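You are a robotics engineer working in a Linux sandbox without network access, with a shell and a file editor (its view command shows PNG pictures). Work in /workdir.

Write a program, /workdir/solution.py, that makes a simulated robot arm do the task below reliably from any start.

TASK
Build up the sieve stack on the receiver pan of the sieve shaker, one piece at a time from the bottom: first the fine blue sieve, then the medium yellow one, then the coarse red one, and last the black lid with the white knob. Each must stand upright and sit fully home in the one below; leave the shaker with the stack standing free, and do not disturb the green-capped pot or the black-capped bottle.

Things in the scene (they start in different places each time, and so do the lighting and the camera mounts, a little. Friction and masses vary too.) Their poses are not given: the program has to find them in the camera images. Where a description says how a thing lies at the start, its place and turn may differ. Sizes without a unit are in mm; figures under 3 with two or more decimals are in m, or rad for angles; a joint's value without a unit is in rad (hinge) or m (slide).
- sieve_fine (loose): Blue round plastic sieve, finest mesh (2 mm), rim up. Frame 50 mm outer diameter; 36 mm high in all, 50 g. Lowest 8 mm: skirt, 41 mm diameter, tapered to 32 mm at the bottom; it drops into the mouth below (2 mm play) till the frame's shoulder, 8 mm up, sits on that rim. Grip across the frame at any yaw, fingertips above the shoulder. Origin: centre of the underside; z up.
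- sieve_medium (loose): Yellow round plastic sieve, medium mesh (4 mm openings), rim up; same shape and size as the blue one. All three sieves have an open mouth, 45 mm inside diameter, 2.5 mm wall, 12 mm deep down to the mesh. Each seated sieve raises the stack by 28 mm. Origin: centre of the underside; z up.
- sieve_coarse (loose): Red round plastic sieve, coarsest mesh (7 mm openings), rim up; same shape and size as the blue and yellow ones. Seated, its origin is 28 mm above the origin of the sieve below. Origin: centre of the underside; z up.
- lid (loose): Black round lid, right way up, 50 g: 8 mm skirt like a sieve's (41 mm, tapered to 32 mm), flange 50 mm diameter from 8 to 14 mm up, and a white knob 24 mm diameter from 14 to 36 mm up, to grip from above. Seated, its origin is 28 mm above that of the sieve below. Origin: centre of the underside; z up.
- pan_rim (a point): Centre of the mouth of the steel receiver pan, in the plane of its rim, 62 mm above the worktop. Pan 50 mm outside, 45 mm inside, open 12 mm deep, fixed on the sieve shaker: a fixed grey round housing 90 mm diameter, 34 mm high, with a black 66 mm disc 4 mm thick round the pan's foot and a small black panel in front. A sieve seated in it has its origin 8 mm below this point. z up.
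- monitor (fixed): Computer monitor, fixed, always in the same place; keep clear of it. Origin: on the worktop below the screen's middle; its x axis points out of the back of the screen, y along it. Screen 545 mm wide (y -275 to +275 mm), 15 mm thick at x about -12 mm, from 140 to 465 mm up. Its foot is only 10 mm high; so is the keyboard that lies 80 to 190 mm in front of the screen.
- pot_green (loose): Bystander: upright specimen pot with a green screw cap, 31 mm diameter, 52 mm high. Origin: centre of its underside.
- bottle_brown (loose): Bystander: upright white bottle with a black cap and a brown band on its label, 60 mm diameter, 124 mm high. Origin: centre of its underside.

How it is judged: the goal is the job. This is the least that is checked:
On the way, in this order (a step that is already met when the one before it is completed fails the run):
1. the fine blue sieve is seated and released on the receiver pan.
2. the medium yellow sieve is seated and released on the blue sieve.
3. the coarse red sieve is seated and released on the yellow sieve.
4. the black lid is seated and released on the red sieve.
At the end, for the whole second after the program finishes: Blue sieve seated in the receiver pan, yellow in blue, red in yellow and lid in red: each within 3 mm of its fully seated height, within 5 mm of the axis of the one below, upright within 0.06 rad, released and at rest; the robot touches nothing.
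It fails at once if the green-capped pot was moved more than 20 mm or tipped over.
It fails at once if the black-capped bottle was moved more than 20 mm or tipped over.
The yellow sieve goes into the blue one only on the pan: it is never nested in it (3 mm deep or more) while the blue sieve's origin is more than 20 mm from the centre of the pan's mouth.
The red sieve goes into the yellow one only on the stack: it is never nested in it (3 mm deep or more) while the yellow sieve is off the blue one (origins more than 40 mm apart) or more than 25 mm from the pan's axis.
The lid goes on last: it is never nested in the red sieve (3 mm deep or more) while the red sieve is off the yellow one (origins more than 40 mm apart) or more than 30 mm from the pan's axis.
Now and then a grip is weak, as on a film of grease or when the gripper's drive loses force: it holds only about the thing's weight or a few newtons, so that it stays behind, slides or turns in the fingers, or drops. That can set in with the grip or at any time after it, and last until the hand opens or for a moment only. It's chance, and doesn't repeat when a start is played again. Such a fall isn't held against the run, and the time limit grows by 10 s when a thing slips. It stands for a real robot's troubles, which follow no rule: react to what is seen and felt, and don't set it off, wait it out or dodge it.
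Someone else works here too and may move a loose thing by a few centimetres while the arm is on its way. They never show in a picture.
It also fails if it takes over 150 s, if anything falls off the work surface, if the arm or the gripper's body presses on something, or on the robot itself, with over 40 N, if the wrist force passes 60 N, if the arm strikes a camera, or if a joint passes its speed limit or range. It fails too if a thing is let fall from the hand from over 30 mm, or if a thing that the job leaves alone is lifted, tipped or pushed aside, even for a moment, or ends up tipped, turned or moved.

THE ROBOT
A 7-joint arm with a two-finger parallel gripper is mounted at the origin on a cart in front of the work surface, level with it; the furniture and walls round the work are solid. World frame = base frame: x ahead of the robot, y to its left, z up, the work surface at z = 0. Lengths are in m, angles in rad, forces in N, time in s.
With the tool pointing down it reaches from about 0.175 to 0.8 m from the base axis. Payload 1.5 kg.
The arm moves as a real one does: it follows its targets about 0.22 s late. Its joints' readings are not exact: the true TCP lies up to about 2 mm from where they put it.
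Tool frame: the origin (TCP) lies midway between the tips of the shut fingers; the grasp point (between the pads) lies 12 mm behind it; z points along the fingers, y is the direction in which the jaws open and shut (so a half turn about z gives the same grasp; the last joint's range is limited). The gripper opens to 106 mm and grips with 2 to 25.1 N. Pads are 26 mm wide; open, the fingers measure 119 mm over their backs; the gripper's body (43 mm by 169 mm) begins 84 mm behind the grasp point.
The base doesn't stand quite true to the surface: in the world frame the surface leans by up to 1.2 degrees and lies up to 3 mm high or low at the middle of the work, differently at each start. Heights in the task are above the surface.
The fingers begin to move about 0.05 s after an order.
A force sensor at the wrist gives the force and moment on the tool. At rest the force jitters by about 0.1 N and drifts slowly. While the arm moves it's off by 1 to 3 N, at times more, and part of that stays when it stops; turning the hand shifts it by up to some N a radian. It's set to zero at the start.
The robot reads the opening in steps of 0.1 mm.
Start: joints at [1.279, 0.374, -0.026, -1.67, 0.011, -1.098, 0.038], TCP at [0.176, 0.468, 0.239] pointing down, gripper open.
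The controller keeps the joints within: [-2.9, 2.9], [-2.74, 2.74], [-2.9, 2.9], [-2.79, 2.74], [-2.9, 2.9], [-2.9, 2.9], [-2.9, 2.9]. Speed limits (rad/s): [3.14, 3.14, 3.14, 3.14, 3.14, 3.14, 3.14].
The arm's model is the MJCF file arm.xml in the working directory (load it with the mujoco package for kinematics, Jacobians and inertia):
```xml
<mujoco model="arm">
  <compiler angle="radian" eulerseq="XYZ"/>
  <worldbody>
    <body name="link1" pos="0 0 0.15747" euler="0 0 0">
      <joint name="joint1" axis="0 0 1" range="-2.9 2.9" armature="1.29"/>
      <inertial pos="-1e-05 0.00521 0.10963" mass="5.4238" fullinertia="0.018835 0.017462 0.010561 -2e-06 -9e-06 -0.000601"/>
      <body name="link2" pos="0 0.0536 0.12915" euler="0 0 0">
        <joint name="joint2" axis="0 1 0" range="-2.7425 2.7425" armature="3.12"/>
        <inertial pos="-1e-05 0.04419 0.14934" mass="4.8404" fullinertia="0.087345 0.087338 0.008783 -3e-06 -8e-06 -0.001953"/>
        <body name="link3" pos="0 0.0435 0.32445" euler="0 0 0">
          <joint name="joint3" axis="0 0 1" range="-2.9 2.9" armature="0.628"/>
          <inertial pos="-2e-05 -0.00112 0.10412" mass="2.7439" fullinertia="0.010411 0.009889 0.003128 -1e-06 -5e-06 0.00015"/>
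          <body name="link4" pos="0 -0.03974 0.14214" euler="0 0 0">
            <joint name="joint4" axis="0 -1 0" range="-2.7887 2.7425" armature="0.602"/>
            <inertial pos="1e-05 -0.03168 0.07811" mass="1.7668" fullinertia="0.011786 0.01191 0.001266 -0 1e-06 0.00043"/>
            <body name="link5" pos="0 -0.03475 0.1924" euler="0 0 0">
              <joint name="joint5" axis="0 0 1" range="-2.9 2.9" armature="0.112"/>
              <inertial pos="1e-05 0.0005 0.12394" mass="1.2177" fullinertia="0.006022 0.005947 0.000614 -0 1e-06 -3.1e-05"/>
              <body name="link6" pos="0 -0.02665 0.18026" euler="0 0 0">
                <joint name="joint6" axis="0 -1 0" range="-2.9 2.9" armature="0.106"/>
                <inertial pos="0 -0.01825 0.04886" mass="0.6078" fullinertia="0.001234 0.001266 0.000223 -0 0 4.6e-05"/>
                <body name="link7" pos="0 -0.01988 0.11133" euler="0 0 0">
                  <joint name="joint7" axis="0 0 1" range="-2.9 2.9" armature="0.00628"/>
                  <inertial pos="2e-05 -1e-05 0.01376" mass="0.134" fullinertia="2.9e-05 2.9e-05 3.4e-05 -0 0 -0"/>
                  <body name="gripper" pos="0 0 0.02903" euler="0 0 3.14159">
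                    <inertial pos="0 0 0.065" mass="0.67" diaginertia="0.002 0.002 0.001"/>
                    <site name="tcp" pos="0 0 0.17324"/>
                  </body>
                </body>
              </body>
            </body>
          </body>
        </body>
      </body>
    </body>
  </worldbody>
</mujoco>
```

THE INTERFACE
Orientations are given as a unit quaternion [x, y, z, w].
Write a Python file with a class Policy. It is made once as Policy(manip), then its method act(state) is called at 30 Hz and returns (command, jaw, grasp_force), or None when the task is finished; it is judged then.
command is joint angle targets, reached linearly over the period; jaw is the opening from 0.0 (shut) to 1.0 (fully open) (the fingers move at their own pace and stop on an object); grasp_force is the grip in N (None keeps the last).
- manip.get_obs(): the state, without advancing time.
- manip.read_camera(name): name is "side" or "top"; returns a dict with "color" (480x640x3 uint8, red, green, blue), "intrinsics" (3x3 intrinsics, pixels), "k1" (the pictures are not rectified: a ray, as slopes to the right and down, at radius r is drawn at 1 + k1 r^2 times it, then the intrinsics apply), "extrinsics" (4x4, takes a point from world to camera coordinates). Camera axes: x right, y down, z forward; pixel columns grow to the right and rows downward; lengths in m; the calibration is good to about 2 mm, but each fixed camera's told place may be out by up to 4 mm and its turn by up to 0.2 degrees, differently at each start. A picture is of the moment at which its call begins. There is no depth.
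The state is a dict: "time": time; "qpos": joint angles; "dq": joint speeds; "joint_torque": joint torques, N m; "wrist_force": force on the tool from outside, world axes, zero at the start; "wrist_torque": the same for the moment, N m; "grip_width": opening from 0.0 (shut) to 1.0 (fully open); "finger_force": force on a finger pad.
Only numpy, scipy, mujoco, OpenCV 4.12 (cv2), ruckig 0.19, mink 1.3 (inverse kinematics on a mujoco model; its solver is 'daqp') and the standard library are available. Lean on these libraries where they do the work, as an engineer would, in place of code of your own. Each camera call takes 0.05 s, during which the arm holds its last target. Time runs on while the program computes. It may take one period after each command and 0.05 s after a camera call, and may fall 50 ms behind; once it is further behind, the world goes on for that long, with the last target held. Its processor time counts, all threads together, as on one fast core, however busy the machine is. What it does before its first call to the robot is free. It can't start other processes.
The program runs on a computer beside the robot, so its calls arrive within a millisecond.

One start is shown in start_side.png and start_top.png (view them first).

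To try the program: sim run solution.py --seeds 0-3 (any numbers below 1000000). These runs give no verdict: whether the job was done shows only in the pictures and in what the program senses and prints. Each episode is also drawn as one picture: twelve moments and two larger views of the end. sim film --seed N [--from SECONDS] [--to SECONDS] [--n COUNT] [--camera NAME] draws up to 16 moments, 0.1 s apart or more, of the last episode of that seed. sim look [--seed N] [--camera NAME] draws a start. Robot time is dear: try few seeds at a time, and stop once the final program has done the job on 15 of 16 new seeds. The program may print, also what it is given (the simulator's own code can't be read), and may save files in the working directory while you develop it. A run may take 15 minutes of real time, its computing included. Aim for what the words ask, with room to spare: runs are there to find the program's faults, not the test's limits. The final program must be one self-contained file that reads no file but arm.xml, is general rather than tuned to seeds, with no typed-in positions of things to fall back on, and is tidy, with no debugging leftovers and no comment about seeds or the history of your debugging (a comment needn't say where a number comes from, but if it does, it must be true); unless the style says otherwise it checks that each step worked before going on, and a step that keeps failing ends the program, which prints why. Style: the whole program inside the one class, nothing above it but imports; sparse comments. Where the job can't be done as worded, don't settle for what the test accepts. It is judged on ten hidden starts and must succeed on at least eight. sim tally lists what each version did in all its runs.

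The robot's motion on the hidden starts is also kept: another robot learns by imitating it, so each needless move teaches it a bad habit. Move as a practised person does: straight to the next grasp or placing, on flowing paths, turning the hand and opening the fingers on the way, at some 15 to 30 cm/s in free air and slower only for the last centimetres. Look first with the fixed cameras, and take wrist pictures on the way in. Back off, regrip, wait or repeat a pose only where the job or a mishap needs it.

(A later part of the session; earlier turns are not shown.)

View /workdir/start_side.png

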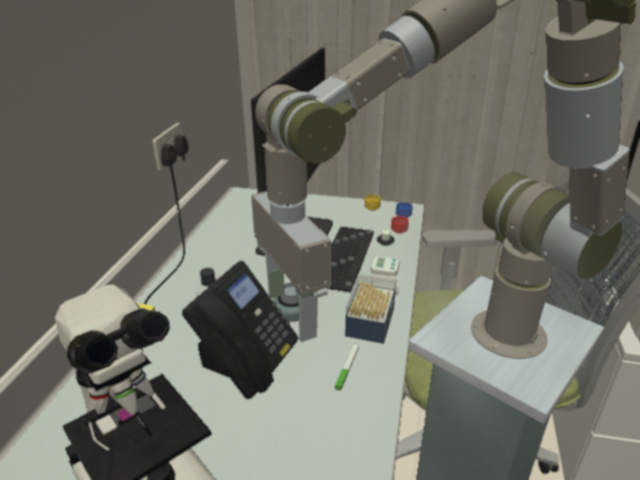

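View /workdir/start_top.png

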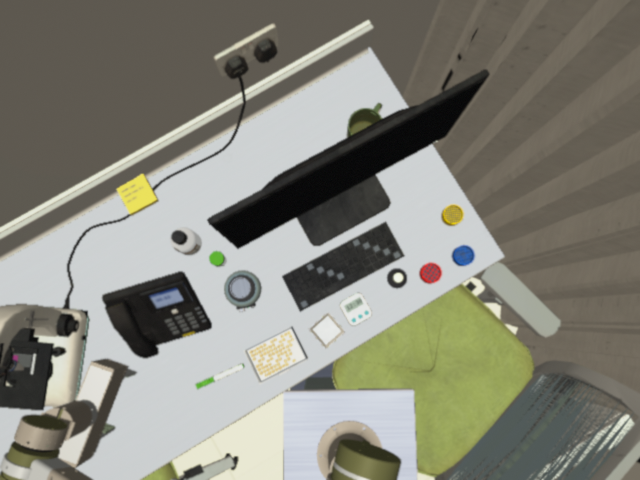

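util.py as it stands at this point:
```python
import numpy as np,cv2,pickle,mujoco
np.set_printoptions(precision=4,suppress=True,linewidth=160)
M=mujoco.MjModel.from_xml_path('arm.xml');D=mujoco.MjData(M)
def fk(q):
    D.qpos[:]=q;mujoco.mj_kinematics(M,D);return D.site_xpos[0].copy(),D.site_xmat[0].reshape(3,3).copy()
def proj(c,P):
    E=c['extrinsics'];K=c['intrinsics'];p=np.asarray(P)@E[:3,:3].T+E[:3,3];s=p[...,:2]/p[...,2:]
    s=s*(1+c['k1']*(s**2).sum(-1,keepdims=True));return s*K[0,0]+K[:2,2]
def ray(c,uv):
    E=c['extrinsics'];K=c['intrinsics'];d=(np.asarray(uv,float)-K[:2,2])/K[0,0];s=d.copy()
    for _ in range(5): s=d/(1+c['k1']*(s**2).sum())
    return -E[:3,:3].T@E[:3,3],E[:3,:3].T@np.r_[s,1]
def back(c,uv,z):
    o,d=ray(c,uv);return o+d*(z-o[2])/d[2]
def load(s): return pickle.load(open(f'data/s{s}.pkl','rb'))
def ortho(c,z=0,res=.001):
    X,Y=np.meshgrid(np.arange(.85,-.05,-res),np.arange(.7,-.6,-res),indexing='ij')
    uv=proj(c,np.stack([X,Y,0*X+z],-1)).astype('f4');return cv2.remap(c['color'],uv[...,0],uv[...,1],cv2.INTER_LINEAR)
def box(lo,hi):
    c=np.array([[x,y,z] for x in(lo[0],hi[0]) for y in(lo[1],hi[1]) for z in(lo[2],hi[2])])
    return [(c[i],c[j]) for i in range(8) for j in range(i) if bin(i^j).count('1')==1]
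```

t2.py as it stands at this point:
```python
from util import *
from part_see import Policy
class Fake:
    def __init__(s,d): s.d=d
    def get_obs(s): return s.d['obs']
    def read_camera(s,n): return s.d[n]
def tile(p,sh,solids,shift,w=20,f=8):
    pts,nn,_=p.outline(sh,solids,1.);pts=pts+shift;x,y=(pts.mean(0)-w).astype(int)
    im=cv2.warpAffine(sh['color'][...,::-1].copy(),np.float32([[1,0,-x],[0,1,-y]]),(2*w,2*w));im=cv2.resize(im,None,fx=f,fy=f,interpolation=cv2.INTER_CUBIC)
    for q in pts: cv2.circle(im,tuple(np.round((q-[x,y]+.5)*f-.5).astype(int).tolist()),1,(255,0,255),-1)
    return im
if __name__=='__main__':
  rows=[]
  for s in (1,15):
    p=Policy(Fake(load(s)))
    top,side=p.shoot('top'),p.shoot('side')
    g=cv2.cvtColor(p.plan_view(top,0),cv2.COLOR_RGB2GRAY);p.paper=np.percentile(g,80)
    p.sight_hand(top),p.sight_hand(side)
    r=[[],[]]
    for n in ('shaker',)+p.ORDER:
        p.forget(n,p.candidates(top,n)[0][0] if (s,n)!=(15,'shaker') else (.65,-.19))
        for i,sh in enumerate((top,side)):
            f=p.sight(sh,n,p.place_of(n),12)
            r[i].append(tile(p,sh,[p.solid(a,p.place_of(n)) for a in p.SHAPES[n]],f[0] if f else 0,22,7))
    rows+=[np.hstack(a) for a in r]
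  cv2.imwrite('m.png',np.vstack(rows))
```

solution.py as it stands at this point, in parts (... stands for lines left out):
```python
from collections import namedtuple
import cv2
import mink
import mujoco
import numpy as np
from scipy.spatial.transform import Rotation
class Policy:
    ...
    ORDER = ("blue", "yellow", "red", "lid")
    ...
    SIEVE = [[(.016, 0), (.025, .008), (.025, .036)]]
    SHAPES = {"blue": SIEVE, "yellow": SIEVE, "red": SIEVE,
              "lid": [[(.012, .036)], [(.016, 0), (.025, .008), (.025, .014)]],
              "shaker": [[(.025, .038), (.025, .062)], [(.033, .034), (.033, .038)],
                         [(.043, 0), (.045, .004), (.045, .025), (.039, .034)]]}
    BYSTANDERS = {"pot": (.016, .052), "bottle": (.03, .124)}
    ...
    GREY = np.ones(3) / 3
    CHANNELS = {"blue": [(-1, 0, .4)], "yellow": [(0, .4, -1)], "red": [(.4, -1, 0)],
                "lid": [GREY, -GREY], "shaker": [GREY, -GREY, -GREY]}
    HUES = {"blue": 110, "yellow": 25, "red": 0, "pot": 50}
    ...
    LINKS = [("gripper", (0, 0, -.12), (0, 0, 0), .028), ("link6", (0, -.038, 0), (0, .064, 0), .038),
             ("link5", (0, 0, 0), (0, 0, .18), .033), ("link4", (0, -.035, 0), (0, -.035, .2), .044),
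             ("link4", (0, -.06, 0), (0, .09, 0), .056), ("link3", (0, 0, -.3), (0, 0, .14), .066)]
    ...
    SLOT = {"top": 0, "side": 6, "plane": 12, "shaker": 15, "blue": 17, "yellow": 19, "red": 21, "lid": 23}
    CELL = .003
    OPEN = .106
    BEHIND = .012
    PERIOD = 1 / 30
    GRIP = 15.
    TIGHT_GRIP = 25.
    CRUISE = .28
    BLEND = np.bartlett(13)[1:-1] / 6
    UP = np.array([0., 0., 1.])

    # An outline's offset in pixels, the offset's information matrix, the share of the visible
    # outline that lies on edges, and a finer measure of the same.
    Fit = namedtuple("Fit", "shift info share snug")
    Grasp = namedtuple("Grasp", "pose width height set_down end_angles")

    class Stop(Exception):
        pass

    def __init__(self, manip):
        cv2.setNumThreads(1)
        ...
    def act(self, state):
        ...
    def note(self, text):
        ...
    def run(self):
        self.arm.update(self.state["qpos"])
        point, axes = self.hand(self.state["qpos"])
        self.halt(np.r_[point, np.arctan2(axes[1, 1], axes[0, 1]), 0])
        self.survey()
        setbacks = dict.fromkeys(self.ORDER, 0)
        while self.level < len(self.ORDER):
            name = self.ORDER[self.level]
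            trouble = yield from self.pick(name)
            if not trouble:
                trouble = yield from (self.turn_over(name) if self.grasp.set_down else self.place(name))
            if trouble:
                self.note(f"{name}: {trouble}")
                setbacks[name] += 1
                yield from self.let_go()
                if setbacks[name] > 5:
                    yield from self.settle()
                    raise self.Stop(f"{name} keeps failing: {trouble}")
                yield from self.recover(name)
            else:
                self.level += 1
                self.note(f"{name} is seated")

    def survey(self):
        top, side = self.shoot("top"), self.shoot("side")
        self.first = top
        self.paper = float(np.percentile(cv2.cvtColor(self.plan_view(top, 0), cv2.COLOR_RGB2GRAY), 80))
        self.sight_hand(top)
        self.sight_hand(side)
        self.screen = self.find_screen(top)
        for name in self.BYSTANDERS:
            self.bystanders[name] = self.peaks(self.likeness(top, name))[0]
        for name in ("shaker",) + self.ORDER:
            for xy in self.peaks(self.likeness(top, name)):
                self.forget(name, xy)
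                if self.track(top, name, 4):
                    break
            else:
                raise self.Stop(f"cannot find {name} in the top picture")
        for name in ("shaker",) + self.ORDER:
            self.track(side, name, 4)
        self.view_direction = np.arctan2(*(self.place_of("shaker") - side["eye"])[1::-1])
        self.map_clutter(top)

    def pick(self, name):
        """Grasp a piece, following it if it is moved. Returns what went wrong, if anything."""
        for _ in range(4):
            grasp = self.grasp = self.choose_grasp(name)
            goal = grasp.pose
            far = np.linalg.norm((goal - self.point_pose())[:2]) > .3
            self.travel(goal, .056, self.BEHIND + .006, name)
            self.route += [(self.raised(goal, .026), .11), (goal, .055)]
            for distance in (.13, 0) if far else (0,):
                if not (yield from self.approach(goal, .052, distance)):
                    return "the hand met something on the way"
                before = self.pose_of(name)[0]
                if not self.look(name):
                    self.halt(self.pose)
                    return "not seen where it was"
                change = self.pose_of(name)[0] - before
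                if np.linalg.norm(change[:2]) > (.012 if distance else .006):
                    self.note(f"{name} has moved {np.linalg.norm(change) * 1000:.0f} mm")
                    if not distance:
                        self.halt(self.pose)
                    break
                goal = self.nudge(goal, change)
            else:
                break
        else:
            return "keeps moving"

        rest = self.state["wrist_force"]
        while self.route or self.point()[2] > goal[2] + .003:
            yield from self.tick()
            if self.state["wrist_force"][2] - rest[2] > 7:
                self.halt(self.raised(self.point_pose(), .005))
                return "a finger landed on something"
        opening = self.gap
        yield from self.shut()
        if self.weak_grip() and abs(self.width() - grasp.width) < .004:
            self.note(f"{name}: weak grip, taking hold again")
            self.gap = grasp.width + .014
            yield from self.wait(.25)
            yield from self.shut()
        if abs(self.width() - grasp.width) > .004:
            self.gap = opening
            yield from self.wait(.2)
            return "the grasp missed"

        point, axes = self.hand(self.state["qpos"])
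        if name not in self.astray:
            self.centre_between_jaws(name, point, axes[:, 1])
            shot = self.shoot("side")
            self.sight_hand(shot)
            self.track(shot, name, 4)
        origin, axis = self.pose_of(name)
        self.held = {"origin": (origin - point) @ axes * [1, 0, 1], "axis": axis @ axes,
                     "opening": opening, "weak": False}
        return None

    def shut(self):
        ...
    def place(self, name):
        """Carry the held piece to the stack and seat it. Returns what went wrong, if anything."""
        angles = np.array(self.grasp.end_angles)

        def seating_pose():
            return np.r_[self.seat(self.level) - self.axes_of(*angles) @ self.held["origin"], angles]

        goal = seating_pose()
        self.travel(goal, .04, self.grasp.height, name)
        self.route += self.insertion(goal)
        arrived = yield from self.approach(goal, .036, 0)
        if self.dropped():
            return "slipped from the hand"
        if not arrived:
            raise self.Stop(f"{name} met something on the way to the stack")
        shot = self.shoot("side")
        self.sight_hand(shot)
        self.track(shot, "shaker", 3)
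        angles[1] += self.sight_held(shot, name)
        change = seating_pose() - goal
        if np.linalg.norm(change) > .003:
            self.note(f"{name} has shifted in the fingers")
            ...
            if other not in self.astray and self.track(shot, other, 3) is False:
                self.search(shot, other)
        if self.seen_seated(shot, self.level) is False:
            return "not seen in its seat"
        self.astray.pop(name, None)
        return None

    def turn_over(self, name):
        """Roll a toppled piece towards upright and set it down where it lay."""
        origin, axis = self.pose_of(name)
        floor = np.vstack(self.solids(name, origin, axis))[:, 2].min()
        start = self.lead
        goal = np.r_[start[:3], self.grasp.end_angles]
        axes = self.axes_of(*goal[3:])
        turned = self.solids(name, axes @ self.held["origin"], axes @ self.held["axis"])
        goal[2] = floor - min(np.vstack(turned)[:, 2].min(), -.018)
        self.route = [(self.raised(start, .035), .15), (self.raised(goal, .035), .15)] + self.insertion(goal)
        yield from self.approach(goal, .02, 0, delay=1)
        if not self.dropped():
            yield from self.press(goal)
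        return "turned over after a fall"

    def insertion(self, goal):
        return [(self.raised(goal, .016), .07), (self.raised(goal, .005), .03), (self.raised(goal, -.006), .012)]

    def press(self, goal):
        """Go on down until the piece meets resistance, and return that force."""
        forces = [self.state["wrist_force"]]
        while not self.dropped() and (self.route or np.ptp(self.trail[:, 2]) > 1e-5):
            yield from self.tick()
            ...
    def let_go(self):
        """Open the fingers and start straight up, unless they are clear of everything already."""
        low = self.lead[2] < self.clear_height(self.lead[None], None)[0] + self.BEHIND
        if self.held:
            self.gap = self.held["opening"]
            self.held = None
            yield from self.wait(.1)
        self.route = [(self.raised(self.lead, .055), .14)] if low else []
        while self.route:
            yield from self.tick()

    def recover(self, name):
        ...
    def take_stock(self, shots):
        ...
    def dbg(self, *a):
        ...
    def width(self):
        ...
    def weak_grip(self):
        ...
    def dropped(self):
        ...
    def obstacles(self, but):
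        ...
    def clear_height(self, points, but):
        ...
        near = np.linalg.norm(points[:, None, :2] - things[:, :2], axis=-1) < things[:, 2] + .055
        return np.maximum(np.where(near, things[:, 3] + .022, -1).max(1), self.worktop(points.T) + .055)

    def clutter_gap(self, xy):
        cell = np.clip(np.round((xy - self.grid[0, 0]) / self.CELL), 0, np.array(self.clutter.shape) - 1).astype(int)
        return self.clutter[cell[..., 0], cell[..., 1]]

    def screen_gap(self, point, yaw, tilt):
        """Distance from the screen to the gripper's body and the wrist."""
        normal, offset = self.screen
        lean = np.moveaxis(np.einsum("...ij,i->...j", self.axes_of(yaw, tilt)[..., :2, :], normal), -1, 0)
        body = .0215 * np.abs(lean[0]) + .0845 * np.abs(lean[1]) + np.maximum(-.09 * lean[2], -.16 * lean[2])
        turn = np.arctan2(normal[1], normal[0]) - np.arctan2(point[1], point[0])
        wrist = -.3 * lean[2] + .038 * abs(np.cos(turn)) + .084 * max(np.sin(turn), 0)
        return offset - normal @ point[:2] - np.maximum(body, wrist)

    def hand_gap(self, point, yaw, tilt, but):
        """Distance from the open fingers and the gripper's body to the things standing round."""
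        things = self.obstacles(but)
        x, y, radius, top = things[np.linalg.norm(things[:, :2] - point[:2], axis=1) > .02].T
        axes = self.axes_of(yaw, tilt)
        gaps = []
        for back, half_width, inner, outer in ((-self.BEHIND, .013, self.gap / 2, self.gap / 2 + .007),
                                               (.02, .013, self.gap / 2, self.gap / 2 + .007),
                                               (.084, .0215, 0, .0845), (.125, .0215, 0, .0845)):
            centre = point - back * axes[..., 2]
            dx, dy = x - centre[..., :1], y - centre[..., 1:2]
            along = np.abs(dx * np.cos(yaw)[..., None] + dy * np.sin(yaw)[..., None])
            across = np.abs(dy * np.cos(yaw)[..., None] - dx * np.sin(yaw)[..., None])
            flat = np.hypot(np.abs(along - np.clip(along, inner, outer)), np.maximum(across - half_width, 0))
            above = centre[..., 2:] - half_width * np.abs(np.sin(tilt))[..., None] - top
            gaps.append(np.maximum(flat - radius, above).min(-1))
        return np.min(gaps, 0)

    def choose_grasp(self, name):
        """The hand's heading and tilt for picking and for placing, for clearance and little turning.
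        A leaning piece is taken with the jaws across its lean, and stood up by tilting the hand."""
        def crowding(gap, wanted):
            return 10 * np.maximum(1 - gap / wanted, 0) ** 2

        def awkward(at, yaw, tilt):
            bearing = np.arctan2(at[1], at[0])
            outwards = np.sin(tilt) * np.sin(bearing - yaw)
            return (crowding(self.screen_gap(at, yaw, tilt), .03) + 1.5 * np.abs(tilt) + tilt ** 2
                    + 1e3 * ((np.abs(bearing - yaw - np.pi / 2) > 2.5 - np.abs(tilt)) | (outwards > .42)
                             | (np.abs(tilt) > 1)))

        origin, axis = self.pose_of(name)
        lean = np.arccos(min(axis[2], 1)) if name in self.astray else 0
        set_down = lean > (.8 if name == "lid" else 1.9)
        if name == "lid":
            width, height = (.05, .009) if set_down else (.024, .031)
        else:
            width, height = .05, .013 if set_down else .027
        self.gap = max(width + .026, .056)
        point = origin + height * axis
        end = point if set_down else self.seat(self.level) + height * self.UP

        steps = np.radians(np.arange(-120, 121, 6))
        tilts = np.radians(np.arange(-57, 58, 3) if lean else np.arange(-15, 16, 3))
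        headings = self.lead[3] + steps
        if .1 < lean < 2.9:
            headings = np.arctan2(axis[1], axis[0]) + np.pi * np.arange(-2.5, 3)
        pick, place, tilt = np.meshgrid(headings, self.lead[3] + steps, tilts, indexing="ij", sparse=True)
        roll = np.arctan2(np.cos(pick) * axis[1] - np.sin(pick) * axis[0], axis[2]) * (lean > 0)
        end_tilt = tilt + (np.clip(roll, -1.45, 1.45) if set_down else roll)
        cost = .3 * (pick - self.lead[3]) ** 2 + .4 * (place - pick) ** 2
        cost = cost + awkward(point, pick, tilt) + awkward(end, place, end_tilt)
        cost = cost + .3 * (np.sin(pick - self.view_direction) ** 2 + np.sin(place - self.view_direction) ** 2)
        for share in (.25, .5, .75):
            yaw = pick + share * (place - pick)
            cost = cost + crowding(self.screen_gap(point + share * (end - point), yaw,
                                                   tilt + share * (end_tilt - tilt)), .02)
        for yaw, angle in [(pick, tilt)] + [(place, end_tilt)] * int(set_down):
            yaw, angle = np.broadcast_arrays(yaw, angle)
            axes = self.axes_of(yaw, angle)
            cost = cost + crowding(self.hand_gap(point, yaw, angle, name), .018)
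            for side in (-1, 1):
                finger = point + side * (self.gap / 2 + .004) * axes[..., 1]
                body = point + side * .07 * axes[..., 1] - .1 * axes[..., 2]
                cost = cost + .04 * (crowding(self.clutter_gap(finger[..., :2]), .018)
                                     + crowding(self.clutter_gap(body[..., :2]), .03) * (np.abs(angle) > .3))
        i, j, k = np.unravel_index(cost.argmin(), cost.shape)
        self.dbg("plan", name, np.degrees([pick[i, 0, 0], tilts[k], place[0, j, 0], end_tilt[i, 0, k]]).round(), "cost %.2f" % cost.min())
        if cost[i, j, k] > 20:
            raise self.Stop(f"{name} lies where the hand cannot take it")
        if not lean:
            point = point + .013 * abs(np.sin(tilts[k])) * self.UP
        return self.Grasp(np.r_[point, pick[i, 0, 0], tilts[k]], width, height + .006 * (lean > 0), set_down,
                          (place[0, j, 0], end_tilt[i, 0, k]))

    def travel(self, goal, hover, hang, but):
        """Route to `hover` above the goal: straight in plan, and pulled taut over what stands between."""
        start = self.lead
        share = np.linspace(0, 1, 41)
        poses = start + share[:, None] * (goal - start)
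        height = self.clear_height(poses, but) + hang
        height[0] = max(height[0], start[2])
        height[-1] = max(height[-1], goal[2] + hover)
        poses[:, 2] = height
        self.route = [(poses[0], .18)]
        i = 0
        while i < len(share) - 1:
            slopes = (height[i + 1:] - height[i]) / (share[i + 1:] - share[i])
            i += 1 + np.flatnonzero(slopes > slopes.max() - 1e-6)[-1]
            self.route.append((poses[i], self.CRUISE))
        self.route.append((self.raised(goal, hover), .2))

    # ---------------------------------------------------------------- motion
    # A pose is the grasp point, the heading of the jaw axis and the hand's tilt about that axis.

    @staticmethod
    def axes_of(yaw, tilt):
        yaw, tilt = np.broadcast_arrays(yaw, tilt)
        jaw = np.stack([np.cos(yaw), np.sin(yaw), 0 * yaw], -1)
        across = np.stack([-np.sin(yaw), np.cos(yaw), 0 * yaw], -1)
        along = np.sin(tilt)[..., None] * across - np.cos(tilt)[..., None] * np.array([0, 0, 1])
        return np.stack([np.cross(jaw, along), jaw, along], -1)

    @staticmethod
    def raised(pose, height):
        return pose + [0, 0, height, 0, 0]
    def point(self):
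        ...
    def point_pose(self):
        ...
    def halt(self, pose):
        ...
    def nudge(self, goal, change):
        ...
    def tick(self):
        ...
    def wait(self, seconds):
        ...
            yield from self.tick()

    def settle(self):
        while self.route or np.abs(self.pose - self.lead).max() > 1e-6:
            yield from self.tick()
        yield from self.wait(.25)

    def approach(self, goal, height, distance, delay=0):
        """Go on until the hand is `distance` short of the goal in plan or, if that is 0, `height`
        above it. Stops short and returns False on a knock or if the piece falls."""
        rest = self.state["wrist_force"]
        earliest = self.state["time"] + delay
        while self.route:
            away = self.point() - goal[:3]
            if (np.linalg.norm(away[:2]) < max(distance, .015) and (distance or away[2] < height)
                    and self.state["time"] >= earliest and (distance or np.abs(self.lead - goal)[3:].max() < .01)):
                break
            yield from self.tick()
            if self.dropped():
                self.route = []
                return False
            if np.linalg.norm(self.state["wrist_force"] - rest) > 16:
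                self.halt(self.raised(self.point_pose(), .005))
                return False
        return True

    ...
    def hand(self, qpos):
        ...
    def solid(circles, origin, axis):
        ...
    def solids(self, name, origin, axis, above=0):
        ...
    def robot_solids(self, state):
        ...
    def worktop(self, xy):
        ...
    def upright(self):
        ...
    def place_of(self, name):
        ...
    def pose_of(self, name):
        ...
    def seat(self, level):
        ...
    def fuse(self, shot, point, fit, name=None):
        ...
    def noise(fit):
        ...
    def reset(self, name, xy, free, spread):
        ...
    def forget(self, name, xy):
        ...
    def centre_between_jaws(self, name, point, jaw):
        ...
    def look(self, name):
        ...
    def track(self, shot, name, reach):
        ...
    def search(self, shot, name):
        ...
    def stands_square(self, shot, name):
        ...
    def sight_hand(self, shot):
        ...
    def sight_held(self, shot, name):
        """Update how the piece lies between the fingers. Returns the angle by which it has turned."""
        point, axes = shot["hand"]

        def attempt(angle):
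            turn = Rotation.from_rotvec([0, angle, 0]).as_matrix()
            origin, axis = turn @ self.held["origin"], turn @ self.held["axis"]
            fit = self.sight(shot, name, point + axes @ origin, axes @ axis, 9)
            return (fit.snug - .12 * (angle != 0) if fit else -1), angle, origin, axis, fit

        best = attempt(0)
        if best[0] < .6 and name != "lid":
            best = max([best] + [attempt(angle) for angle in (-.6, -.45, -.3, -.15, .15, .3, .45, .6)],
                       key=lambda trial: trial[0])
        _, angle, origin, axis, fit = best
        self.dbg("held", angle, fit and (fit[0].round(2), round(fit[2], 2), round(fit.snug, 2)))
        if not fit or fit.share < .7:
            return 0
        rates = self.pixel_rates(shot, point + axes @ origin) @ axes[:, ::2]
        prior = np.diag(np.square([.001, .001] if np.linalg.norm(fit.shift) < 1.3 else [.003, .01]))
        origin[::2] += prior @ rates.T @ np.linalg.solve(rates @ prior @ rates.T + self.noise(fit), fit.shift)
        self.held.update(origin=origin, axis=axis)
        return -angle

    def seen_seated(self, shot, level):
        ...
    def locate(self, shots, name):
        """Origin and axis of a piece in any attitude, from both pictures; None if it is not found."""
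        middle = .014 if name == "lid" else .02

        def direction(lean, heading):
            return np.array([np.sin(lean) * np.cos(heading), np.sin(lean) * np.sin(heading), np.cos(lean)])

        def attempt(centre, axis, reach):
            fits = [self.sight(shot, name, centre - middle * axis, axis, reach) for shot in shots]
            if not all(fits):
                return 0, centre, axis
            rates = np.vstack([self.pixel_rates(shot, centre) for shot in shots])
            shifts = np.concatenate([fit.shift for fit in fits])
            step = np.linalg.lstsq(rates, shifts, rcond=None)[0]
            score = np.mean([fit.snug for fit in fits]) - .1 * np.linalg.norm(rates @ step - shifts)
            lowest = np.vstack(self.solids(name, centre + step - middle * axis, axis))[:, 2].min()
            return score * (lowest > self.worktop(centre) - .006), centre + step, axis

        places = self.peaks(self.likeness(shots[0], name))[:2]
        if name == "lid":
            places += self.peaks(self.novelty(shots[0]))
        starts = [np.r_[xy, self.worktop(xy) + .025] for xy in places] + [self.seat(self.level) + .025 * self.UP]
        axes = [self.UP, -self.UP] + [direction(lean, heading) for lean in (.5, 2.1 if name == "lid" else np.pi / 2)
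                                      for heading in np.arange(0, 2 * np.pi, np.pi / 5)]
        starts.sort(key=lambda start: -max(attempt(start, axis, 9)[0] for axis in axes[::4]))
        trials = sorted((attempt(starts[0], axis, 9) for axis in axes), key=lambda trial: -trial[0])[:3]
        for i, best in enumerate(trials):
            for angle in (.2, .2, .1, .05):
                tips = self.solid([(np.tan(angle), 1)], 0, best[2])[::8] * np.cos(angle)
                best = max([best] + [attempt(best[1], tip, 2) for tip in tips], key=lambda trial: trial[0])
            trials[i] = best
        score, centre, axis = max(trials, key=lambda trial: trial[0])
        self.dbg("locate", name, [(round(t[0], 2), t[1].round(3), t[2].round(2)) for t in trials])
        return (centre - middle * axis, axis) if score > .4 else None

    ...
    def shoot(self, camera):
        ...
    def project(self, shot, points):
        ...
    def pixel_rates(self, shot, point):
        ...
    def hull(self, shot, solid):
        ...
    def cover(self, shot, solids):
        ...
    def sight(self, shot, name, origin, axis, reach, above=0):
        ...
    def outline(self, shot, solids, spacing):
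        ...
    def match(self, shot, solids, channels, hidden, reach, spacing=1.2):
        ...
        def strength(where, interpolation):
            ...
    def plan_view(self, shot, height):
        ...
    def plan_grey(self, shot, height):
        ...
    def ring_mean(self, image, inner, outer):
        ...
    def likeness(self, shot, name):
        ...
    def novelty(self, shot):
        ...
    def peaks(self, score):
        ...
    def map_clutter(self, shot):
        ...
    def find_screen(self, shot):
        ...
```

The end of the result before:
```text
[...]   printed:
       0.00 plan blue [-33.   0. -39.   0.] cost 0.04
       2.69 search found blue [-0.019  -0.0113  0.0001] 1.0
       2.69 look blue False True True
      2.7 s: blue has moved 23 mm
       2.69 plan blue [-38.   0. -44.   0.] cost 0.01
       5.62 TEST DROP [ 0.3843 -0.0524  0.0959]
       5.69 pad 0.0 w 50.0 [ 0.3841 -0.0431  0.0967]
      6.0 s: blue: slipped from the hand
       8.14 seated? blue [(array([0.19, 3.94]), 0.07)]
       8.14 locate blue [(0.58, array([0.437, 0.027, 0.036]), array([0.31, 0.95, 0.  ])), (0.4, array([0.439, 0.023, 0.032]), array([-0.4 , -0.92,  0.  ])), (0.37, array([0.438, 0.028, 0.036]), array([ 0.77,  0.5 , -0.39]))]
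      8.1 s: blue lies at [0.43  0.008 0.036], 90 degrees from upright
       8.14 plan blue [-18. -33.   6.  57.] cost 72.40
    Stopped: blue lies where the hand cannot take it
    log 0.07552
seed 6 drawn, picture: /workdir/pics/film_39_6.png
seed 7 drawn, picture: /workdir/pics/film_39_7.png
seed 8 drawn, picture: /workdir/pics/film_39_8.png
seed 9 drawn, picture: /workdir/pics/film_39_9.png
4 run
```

```bash
cd /workdir; python - <<'E'
s=open('solution.py').read()
def R(a,b):
    global s
    assert a in s,a
    s=s.replace(a,b)
def between(a,b,new):
    global s
    i=s.index(a);j=s.index(b,i);s=s[:i]+new+s[j:]
R('"pose width height set_down end_angles"','"cost pose width hang spot end_angles"')
R("(self.turn_over(name) if self.grasp.set_down else self.place(name))","(self.place(name) if self.grasp.spot is None else self.turn_over(name))")
R("self.travel(goal, .04, self.grasp.height, name)","self.travel(goal, .04, self.grasp.hang, name)")
R("setbacks[name] > 5","setbacks[name] > 6")
R('''        self.map_clutter(top)
''','''        self.bearings = [np.arctan2(*self.place_of(name)[1::-1]) for name in ("shaker",) + self.ORDER]
        self.map_clutter(top)
''')
R('''            goal = grasp.pose
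''','''            goal, self.gap = grasp.pose, self.opening(grasp.width)
''')
R('''        opening = self.gap
        yield from self.shut()''','''        yield from self.shut()''')
R("            self.gap = opening\n","            self.gap = self.opening(grasp.width)\n")
R('''axis @ axes,
                     "opening": opening, "weak": False}''','''axis @ axes, "weak": False}''')
R('self.gap = self.held["opening"]','self.gap = self.opening(self.grasp.width)')
between("    def turn_over","    def insertion",'''    def turn_over(self, name):
        """Roll a toppled piece towards upright and set it down on clear worktop."""
        axes = self.axes_of(*self.grasp.end_angles)
        turned = np.vstack(self.solids(name, axes @ self.held["origin"], axes @ self.held["axis"]))
        goal = np.r_[self.grasp.spot + max(-turned[:, 2].min(), .019) * self.UP, self.grasp.end_angles]
        self.travel(goal, .04, self.grasp.hang, name)
        self.route += self.insertion(goal)
        yield from self.carry(name, goal)
        if not self.dropped():
            yield from self.press(goal)
            self.forget(name, goal[:2])
        return "turned over after a fall"

    def carry(self, name, goal):
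        if not (yield from self.approach(goal, .036, 0)) and not self.dropped():
            raise self.Stop(f"the hand met something while carrying {name}")

''')
R('''        arrived = yield from self.approach(goal, .036, 0)
        if self.dropped():
            return "slipped from the hand"
        if not arrived:
            raise self.Stop(f"{name} met something on the way to the stack")
''','''        yield from self.carry(name, goal)
        if self.dropped():
            return "slipped from the hand"
''')
R("distance, delay=0)","distance)")
R('''        earliest = self.state["time"] + delay
''','')
R('''            if (np.linalg.norm(away[:2]) < max(distance, .015) and (distance or away[2] < height)
                    and self.state["time"] >= earliest and (distance or np.abs(self.lead - goal)[3:].max() < .01)):
                break''','''            descending = np.abs(self.lead - goal)[[0, 1, 3, 4]].max() < 1e-4 and self.lead[2] <= self.pose[2]
            if np.linalg.norm(away[:2]) < max(distance, .015) and (distance or descending and away[2] < height):
                break''')
between("    def screen_gap","    def travel",'''    def screen_gap(self, point, yaw, tilt):
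        """Distance from the screen to the gripper's body and the wrist."""
        normal, offset = self.screen
        lean = np.moveaxis(np.einsum("...ij,i->...j", self.axes_of(yaw, tilt)[..., :2, :], normal), -1, 0)
        body = .0215 * np.abs(lean[0]) + .0845 * np.abs(lean[1]) + np.maximum(-.09 * lean[2], -.16 * lean[2])
        turn = np.arctan2(normal[1], normal[0]) - np.arctan2(point[1], point[0])
        wrist = -.3 * lean[2] + .038 * abs(np.cos(turn)) + .084 * max(np.sin(turn), 0)
        return offset - normal @ point[:2] - np.maximum(body, wrist)

    def hand_gap(self, point, yaw, tilt, opening, but):
        """Distance from the open fingers, the gripper's body and the wrist to the things standing round."""
        things = self.obstacles(but)
        x, y, radius, top = things[np.linalg.norm(things[:, :2] - point[:2], axis=1) > .02].T
        axes = self.axes_of(yaw, tilt)
        sections = [(back, .013, opening / 2, opening / 2 + .007) for back in (-self.BEHIND, .02, .05)]
        sections += [(back, .0215, 0, .0845) for back in (.084, .125, .16)] + [(.22, .035, 0, .035), (.3, .08, 0, .08)]
        gaps = []
        for back, half_width, inner, outer in sections:
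            centre = point - back * axes[..., 2]
            dx, dy = x - centre[..., :1], y - centre[..., 1:2]
            along = np.abs(dx * axes[..., :1, 1] + dy * axes[..., 1:2, 1])
            across = np.abs(dy * axes[..., :1, 1] - dx * axes[..., 1:2, 1])
            flat = np.hypot(along - np.clip(along, inner, outer), np.maximum(across - half_width, 0))
            above = centre[..., 2:] - half_width * np.abs(axes[..., 2:, 0]) - top
            gaps.append(np.maximum(flat - radius, above).min(-1))
        return np.min(gaps, 0)

    @staticmethod
    def opening(width):
        return max(width + .026, .056)

    @staticmethod
    def crowding(gap, wanted):
        return 10 * np.maximum(1 - gap / wanted, 0) ** 2

    def pose_cost(self, point, yaw, tilt, opening, name):
        axes = self.axes_of(yaw, tilt)
        cost = self.crowding(self.screen_gap(point, yaw, tilt), .03)
        cost += self.crowding(self.hand_gap(point, yaw, tilt, opening, name), .018)
        cost += 1.5 * np.abs(tilt) + tilt ** 2 + .3 * np.sin(yaw - self.view_direction) ** 2
        for side in (-1, 1) if point[2] < self.worktop(point) + .06 else ():
            finger = point + side * (opening / 2 + .004) * axes[..., 1]
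            cost += .04 * self.crowding(self.clutter_gap(finger[..., :2]), .018)
        # A strongly tilted wrist stays over the work, and clear of its singularity.
        bearing = np.arctan2(point[1], point[0])
        wrist = point - .3 * axes[..., 2]
        swing = np.arctan2(wrist[..., 1], wrist[..., 0])
        astride = (swing < min(self.bearings) - .05) | (swing > max(self.bearings) + .05)
        return cost + 1e3 * ((np.abs(bearing - yaw - np.pi / 2) > 2.5 - np.abs(tilt)) | (np.abs(tilt) > 1)
                             | (np.sin(tilt) * np.sin(bearing - yaw) > .42) | astride & (np.abs(tilt) > .3))

    def clear_spot(self, name):
        things = self.obstacles(name)
        room = (np.linalg.norm(self.grid[..., None, :] - things[:, :2], axis=-1) - things[:, 2]).min(-1)
        room = np.minimum(np.minimum(room, self.clutter), self.screen[1] - self.grid @ self.screen[0] - .07)
        bearing = np.arctan2(self.grid[..., 1], self.grid[..., 0])
        room[(bearing < min(self.bearings)) | (bearing > max(self.bearings))
             | (np.linalg.norm(self.grid, axis=-1) < .35)] = 0
        xy = self.peaks(np.minimum(room, .07) - .02 * np.linalg.norm(self.grid - self.place_of(name)[:2], axis=-1))[0]
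        return np.r_[xy, self.worktop(xy)]

    def choose_grasp(self, name):
        lean = np.arccos(min(self.pose_of(name)[1][2], 1))
        options = [self.plan_grasp(name, None)] if lean < (.8 if name == "lid" else 1.9) else []
        if lean > .3 and not (options and options[0].cost < 6):
            options.append(self.plan_grasp(name, self.clear_spot(name)))
        grasp = min(options, key=lambda option: option.cost)
        if grasp.cost > 30:
            raise self.Stop(f"{name} lies where the hand cannot take it")
        return grasp

    def plan_grasp(self, name, spot):
        """The hand's heading and tilt for picking a piece and for putting it on the stack, or down on
        `spot`. A leaning piece is taken with the jaws across its lean and rolled by tilting the hand."""
        origin, axis = self.pose_of(name)
        lean = np.arccos(min(axis[2], 1))
        leaning = lean > .1
        if name == "lid":
            width, height = (.024, .031) if lean < .8 else (.05, .009)
        else:
            width, height = .05, .027 if lean < 1.9 else .013
        point = origin + height * axis
        point[2] = max(point[2], self.worktop(point) + .025)
        end = self.seat(self.level) + height * self.UP if spot is None else spot + .025 * self.UP

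        headings = self.lead[3] + np.radians(np.arange(-120, 121, 10 if leaning else 6))
        across = np.arctan2(axis[1], axis[0]) + np.pi * np.arange(-2.5, 3)
        tilts = np.radians(np.arange(-55, 56, 5) if leaning else np.arange(-15, 16, 3))
        rolls = [lean * leaning] if spot is None else np.linspace(0, min(lean, 1.7), 7)
        pick, place, tilt, roll = np.meshgrid(across if leaning and lean < 2.9 else headings, headings, tilts, rolls,
                                              indexing="ij", sparse=True)
        end_tilt = tilt + roll * np.where(np.cos(pick) * axis[1] < np.sin(pick) * axis[0], -1, 1)
        if not leaning:
            end_tilt = tilt
        left = (lean - roll) * (spot is not None)
        cost = (.3 * (pick - self.lead[3]) ** 2 + .4 * (place - pick) ** 2 + left + 3 * (left > .55) + 3 * (left > 2)
                + self.pose_cost(point, pick, tilt, self.opening(width), name)
                + self.pose_cost(end, place, end_tilt, self.opening(width), name))
        for share in (.25, .5, .75):
            cost += self.crowding(self.screen_gap(point + share * (end - point), pick + share * (place - pick),
                                                  tilt + share * (end_tilt - tilt)), .02)
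        best = np.unravel_index(cost.argmin(), cost.shape)
        pick, place, tilt, end_tilt = (np.broadcast_to(angle, cost.shape)[best] for angle in (pick, place, tilt, end_tilt))
        self.dbg("plan", name, np.degrees([pick, tilt, place, end_tilt]).round(), "cost %.2f" % cost.min(), spot)
        if not leaning:
            point[2] += .013 * abs(np.sin(tilt))
        return self.Grasp(cost[best], np.r_[point, pick, tilt], width, .037 if leaning else height, spot,
                          (place, end_tilt))

''')
R('''            return (fit.snug - .12 * (angle != 0) if fit else -1), angle, origin, axis, fit''','''            return fit.snug if fit else 0, angle, origin, axis, fit''')
R('''            best = max([best] + [attempt(angle) for angle in (-.6, -.45, -.3, -.15, .15, .3, .45, .6)],
                       key=lambda trial: trial[0])''','''            turned = max(map(attempt, (-.6, -.45, -.3, -.15, .15, .3, .45, .6)), key=lambda trial: trial[0])
            if turned[0] > max(best[0] + .15, .65):
                best = turned''')
R("if score > .4 else","if score > .35 else")
open('solution.py','w').write(s)
E
cat > t9.py <<'E'
from util import *
from t2 import Fake
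from solution import Policy
import time,mink
np.set_printoptions(legacy='1.25')
rng=np.random.default_rng(0);res=[]
for s in range(8):
    d=load(s);p=Policy(Fake(d));p.state=d['obs'];p.arm.update(d['obs']['qpos'])
    pt,ax=p.hand(d['obs']['qpos']);p.halt(np.r_[pt,np.arctan2(ax[1,1],ax[0,1]),0]);p.survey()
    for k in range(4):
        p.level=rng.integers(4);n=p.ORDER[p.level];p.astray={}
        p.route=[(np.r_[.27,0,.28,-1.05,0],.3)];list(p.settle())
        a=rng.uniform(.2,.8);c=a*np.array([.38,.24])+(1-a)*np.array([.52,-.22])+rng.normal(0,.025,2)
        l=rng.choice([np.pi/2 if n!='lid' else 2.1,np.pi],p=[.7,.3]);h=rng.uniform(0,6.28);axis=np.array([np.sin(l)*np.cos(h),np.sin(l)*np.sin(h),np.cos(l)])
        p.astray[n]=(np.r_[c,.03]-.018*axis,axis);t=time.time();print(s,n,c,round(l,1))
        try: g=p.choose_grasp(n)
        except p.Stop as e: print('STOP');continue
        t=time.time()-t;Q=[];err=0
        end=np.r_[(p.seat(p.level) if g.spot is None else g.spot)+[0,0,.027],g.end_angles]
        for goal in(g.pose,end):
            p.travel(goal,.05,.03,n);p.route.append((goal,.1))
            for q,_,_ in p.settle(): Q.append(q.copy());err=max(err,np.linalg.norm(p.hand(q)[0]-p.pose[:3]))
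        Q=np.array(Q);print('      t %.2f maxv %.2f err %.4f'%(t,np.abs(np.diff(Q,axis=0)).max()*30,err),np.abs(Q).max(0).round(1),Q[:,5].max().round(2))
E
python t9.py
```

```text
0 lid [ 0.4853 -0.0509] 3.1
   0.00 plan lid [-50.   0. -50.   0.] cost 9.95 [ 0.439  -0.205  -0.0019]
      t 0.20 maxv 0.71 err 0.0000 [0.4 0.7 0.  2.2 0.  1.1 1.1] -0.53
0 red [0.4647 0.0218] 3.1
   0.00 plan red [ -0.  55.  -0. -26.] cost 9.31 [ 0.439  -0.205  -0.0019]
      t 0.21 maxv 2.28 err 0.0063 [0.4 1.  0.  2.3 1.2 1.2 2.7] -0.49
0 red [0.4145 0.0775] 1.6
   0.00 plan red [-139.  -50. -160.   40.] cost 8.76 None
   0.00 plan red [-139.  -30. -150.   30.] cost 4.62 [ 0.439  -0.205  -0.0019]
      t 0.06 maxv 2.28 err 0.0260 [0.4 0.8 0.1 2.4 2.2 1.1 2.9] -0.27
0 blue [0.4568 0.0475] 1.6
   0.00 plan blue [ -45.  -35. -170.   55.] cost 375.68 None
   0.00 plan blue [-45.   0. -50.   0.] cost 5.40 [ 0.442 -0.208 -0.002]
      t 0.08 maxv 1.59 err 0.0038 [1.  0.7 1.3 2.1 2.9 1.1 2.3] 1.08
1 blue [0.4602 0.053 ] 3.1
   0.00 plan blue [ -0.  40. -10. -41.] cost 9.16 [ 0.382  -0.115   0.0017]
      t 0.25 maxv 2.28 err 0.0182 [0.3 0.8 0.  2.2 1.1 1.1 2.5] -0.57
1 red [0.4399 0.036 ] 1.6
   0.00 plan red [-41. -35.  30.  55.] cost 195.30 None
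   0.00 plan red [-41.   0. -40.   0.] cost 5.41 [ 0.502  -0.217   0.0001]
      t 0.07 maxv 0.71 err 0.0000 [0.4 0.8 0.  2.2 0.  1.1 1.2] -0.48
1 red [0.4568 0.0007] 3.1
   0.00 plan red [-20.  55. -10. -26.] cost 9.14 [ 0.502  -0.217   0.0001]
      t 0.20 maxv 2.28 err 0.0058 [0.6 0.9 0.  2.3 1.2 1.1 2.8] -0.66
1 red [0.4305 0.0086] 1.6
   0.00 plan red [-148.   45. -150.  -45.] cost 5.36 None
      t 0.01 maxv 2.28 err 0.0864 [1.1 1.1 0.8 2.6 1.4 1.2 2.9] -0.07
2 lid [0.4537 0.1667] 2.1
   0.00 plan lid [-150.   10. -140.   26.] cost 39.85 [ 0.502  -0.283  -0.0057]
STOP
2 yellow [0.3957 0.0891] 1.6
   0.00 plan yellow [-149.   50. -170.  -40.] cost 1005.50 None
   0.00 plan yellow [-149.   30. -140.  -30.] cost 4.56 [ 0.445 -0.208 -0.005]
      t 0.07 maxv 2.28 err 0.0579 [0.6 0.9 0.  2.5 1.3 1.3 2.9] -0.39
2 red [ 0.4716 -0.0333] 1.6
   0.00 plan red [-124.   40. -160.  -50.] cost 1005.49 None
   0.00 plan red [-124.   25. -140.  -35.] cost 4.44 [0.334  0.221  0.0005]
      t 0.06 maxv 2.28 err 0.0580 [0.2 0.8 0.2 2.4 2.3 1.1 2.9] -0.08
2 blue [ 0.5188 -0.0856] 1.6
   0.00 plan blue [ -28.   40. -160.  -50.] cost 83.75 None
   0.00 plan blue [-28.  35. -40. -25.] cost 3.42 [ 0.457  -0.226  -0.0052]
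      t 0.08 maxv 1.96 err 0.0001 [0.5 0.8 0.  2.2 0.9 1.1 2.3] -0.68
3 lid [0.4287 0.0769] 2.1
   0.00 plan lid [-116.  -10. -100.    6.] cost 6.87 [ 0.481  -0.277  -0.0015]
      t 0.05 maxv 1.26 err 0.0000 [0.5 0.7 0.  2.2 0.2 1.1 0.5] -0.51
3 blue [0.4396 0.0391] 3.1
   0.00 plan blue [-10.  55.  -0. -26.] cost 9.29 [ 0.529 -0.235 -0.001]
      t 0.24 maxv 2.28 err 0.0070 [0.5 0.9 0.  2.3 1.1 1.1 2.8] -0.59
3 blue [0.4784 0.0858] 3.1
   0.00 plan blue [-70.  10. -60.  -6.] cost 9.53 [ 0.529 -0.235 -0.001]
      t 0.23 maxv 0.77 err 0.0000 [0.3 0.8 0.  2.2 0.1 1.1 0.8] -0.29
3 yellow [0.3984 0.0905] 1.6
   0.00 plan yellow [  -8.   55. -150.  -35.] cost 7.69 None
   0.00 plan yellow [ -8.  30.  -0. -30.] cost 3.97 [ 0.502  -0.208  -0.0013]
      t 0.07 maxv 2.28 err 0.0171 [0.2 0.8 0.  2.3 1.1 1.1 2.5] -0.6
4 lid [0.4035 0.1785] 3.1
   0.00 plan lid [-10.  45. -10. -36.] cost 8.36 [ 0.439  -0.202   0.0031]
      t 0.19 maxv 2.28 err 0.0253 [0.1 0.8 0.  2.3 1.4 1.1 2.8] -0.57
4 lid [ 0.5053 -0.0829] 3.1
   0.00 plan lid [-40.  50. -20. -31.] cost 8.89 [ 0.439  -0.202   0.0031]
      t 0.20 maxv 2.28 err 0.0033 [0.7 0.8 0.  2.2 1.3 1.1 2.7] -0.64
4 yellow [0.4494 0.0892] 1.6
   0.00 plan yellow [ 69. -50. -20.  40.] cost 1009.39 None
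   0.00 plan yellow [-111.   25. -110.  -35.] cost 3.75 [ 0.49   -0.295   0.0033]
      t 0.07 maxv 2.28 err 0.1074 [0.5 1.2 0.2 2.4 2.3 1.7 2.9] -0.11
4 blue [0.396  0.1445] 1.6
   0.00 plan blue [ -80.  -35. -170.   55.] cost 360.93 None
   0.00 plan blue [-80.  25. -70.  25.] cost 25.12 [ 0.502  -0.223   0.0029]
      t 0.08 maxv 2.28 err 0.0432 [0.7 0.7 0.2 2.5 1.4 1.1 1.8] 0.27
5 lid [ 0.4888 -0.1185] 3.1
   0.00 plan lid [-140.  -40. -170.   41.] cost 9.50 [ 0.46   -0.235  -0.0048]
      t 0.19 maxv 2.28 err 0.0028 [0.4 1.  0.1 2.2 1.7 1.5 2.9] -0.41
5 red [0.4395 0.1253] 1.6
   0.00 plan red [-102.  -35.   10.   55.] cost 242.31 None
   0.00 plan red [-102.   10.  -80.   10.] cost 6.28 [ 0.544  -0.187  -0.0044]
      t 0.07 maxv 1.48 err 0.0000 [0.4 0.8 0.  2.2 0.4 1.1 1. ] -0.24
5 blue [ 0.4346 -0.0599] 1.6
   0.00 plan blue [-45. -35.  10.  55.] cost 117.14 None
   0.00 plan blue [-45.   0. -70.   0.] cost 5.52 [ 0.532  -0.28   -0.0056]
      t 0.08 maxv 0.71 err 0.0000 [0.4 0.8 0.  2.2 0.  1.1 0.9] -0.47
5 red [ 0.4742 -0.0626] 3.1
   0.00 plan red [-110.   25. -150.  -56.] cost 9.75 [ 0.544  -0.187  -0.0044]
      t 0.20 maxv 2.28 err 0.0366 [1.  1.4 0.9 2.4 2.9 1.9 2.7] 1.92
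6 yellow [ 0.4904 -0.0144] 3.1
   0.00 plan yellow [-150.   45. -110.  -36.] cost 9.95 [ 0.451  -0.223   0.0012]
      t 0.21 maxv 2.28 err 0.0885 [0.9 1.  0.7 2.5 1.6 1.5 2.9] -0.1
6 yellow [0.3864 0.0552] 1.6
   0.00 plan yellow [-124.   45. -150.  -45.] cost 1005.01 None
   0.00 plan yellow [-124.   30. -100.  -30.] cost 3.91 [ 0.451  -0.223   0.0012]
      t 0.07 maxv 2.28 err 0.0760 [1.  1.  0.7 2.5 1.3 1.4 2. ] 0.1
6 blue [ 0.4964 -0.1251] 3.1
   0.00 plan blue [-140.  -40. -160.   41.] cost 9.50 [ 0.385  -0.118   0.0016]
      t 0.23 maxv 2.28 err 0.0208 [0.8 1.2 0.8 2.5 1.6 1.6 2.9] 0.01
6 lid [ 0.4883 -0.0345] 2.1
   0.00 plan lid [-17.  10. -40.  -6.] cost 6.32 [ 0.451  -0.223   0.0012]
      t 0.05 maxv 1.18 err 0.0000 [0.4 0.7 0.  2.2 0.3 1.1 1.7] -0.57
7 red [ 0.4442 -0.0855] 1.6
   0.00 plan red [-115.   25. -170.  -65.] cost 1005.36 None
   0.00 plan red [-115.   25. -150.  -35.] cost 4.03 [ 0.571  -0.229  -0.0034]
      t 0.06 maxv 2.28 err 0.0485 [0.9 1.2 0.7 2.4 2.9 1.6 2.6] 1.64
7 lid [ 0.4638 -0.0005] 2.1
   0.00 plan lid [  7. -10. -10.   6.] cost 6.80 [ 0.475  -0.22   -0.0034]
      t 0.05 maxv 2.28 err 0.1864 [1.6 2.1 2.9 2.3 2.8 2.9 2.9] 2.9
7 red [0.4201 0.0781] 3.1
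   0.00 plan red [-120.   30. -150.  -51.] cost 9.72 [ 0.571  -0.229  -0.0034]
      t 0.20 maxv 2.28 err 0.0780 [1.6 1.4 2.5 2.5 2.9 2.  2.6] 2.01
7 lid [ 0.4778 -0.0547] 2.1
   0.00 plan lid [-105.  -10.  -80.    6.] cost 6.69 [ 0.475  -0.22   -0.0034]
      t 0.05 maxv 2.28 err 0.0584 [1.6 0.9 2.5 2.3 2.9 1.5 2.9] 1.48
```

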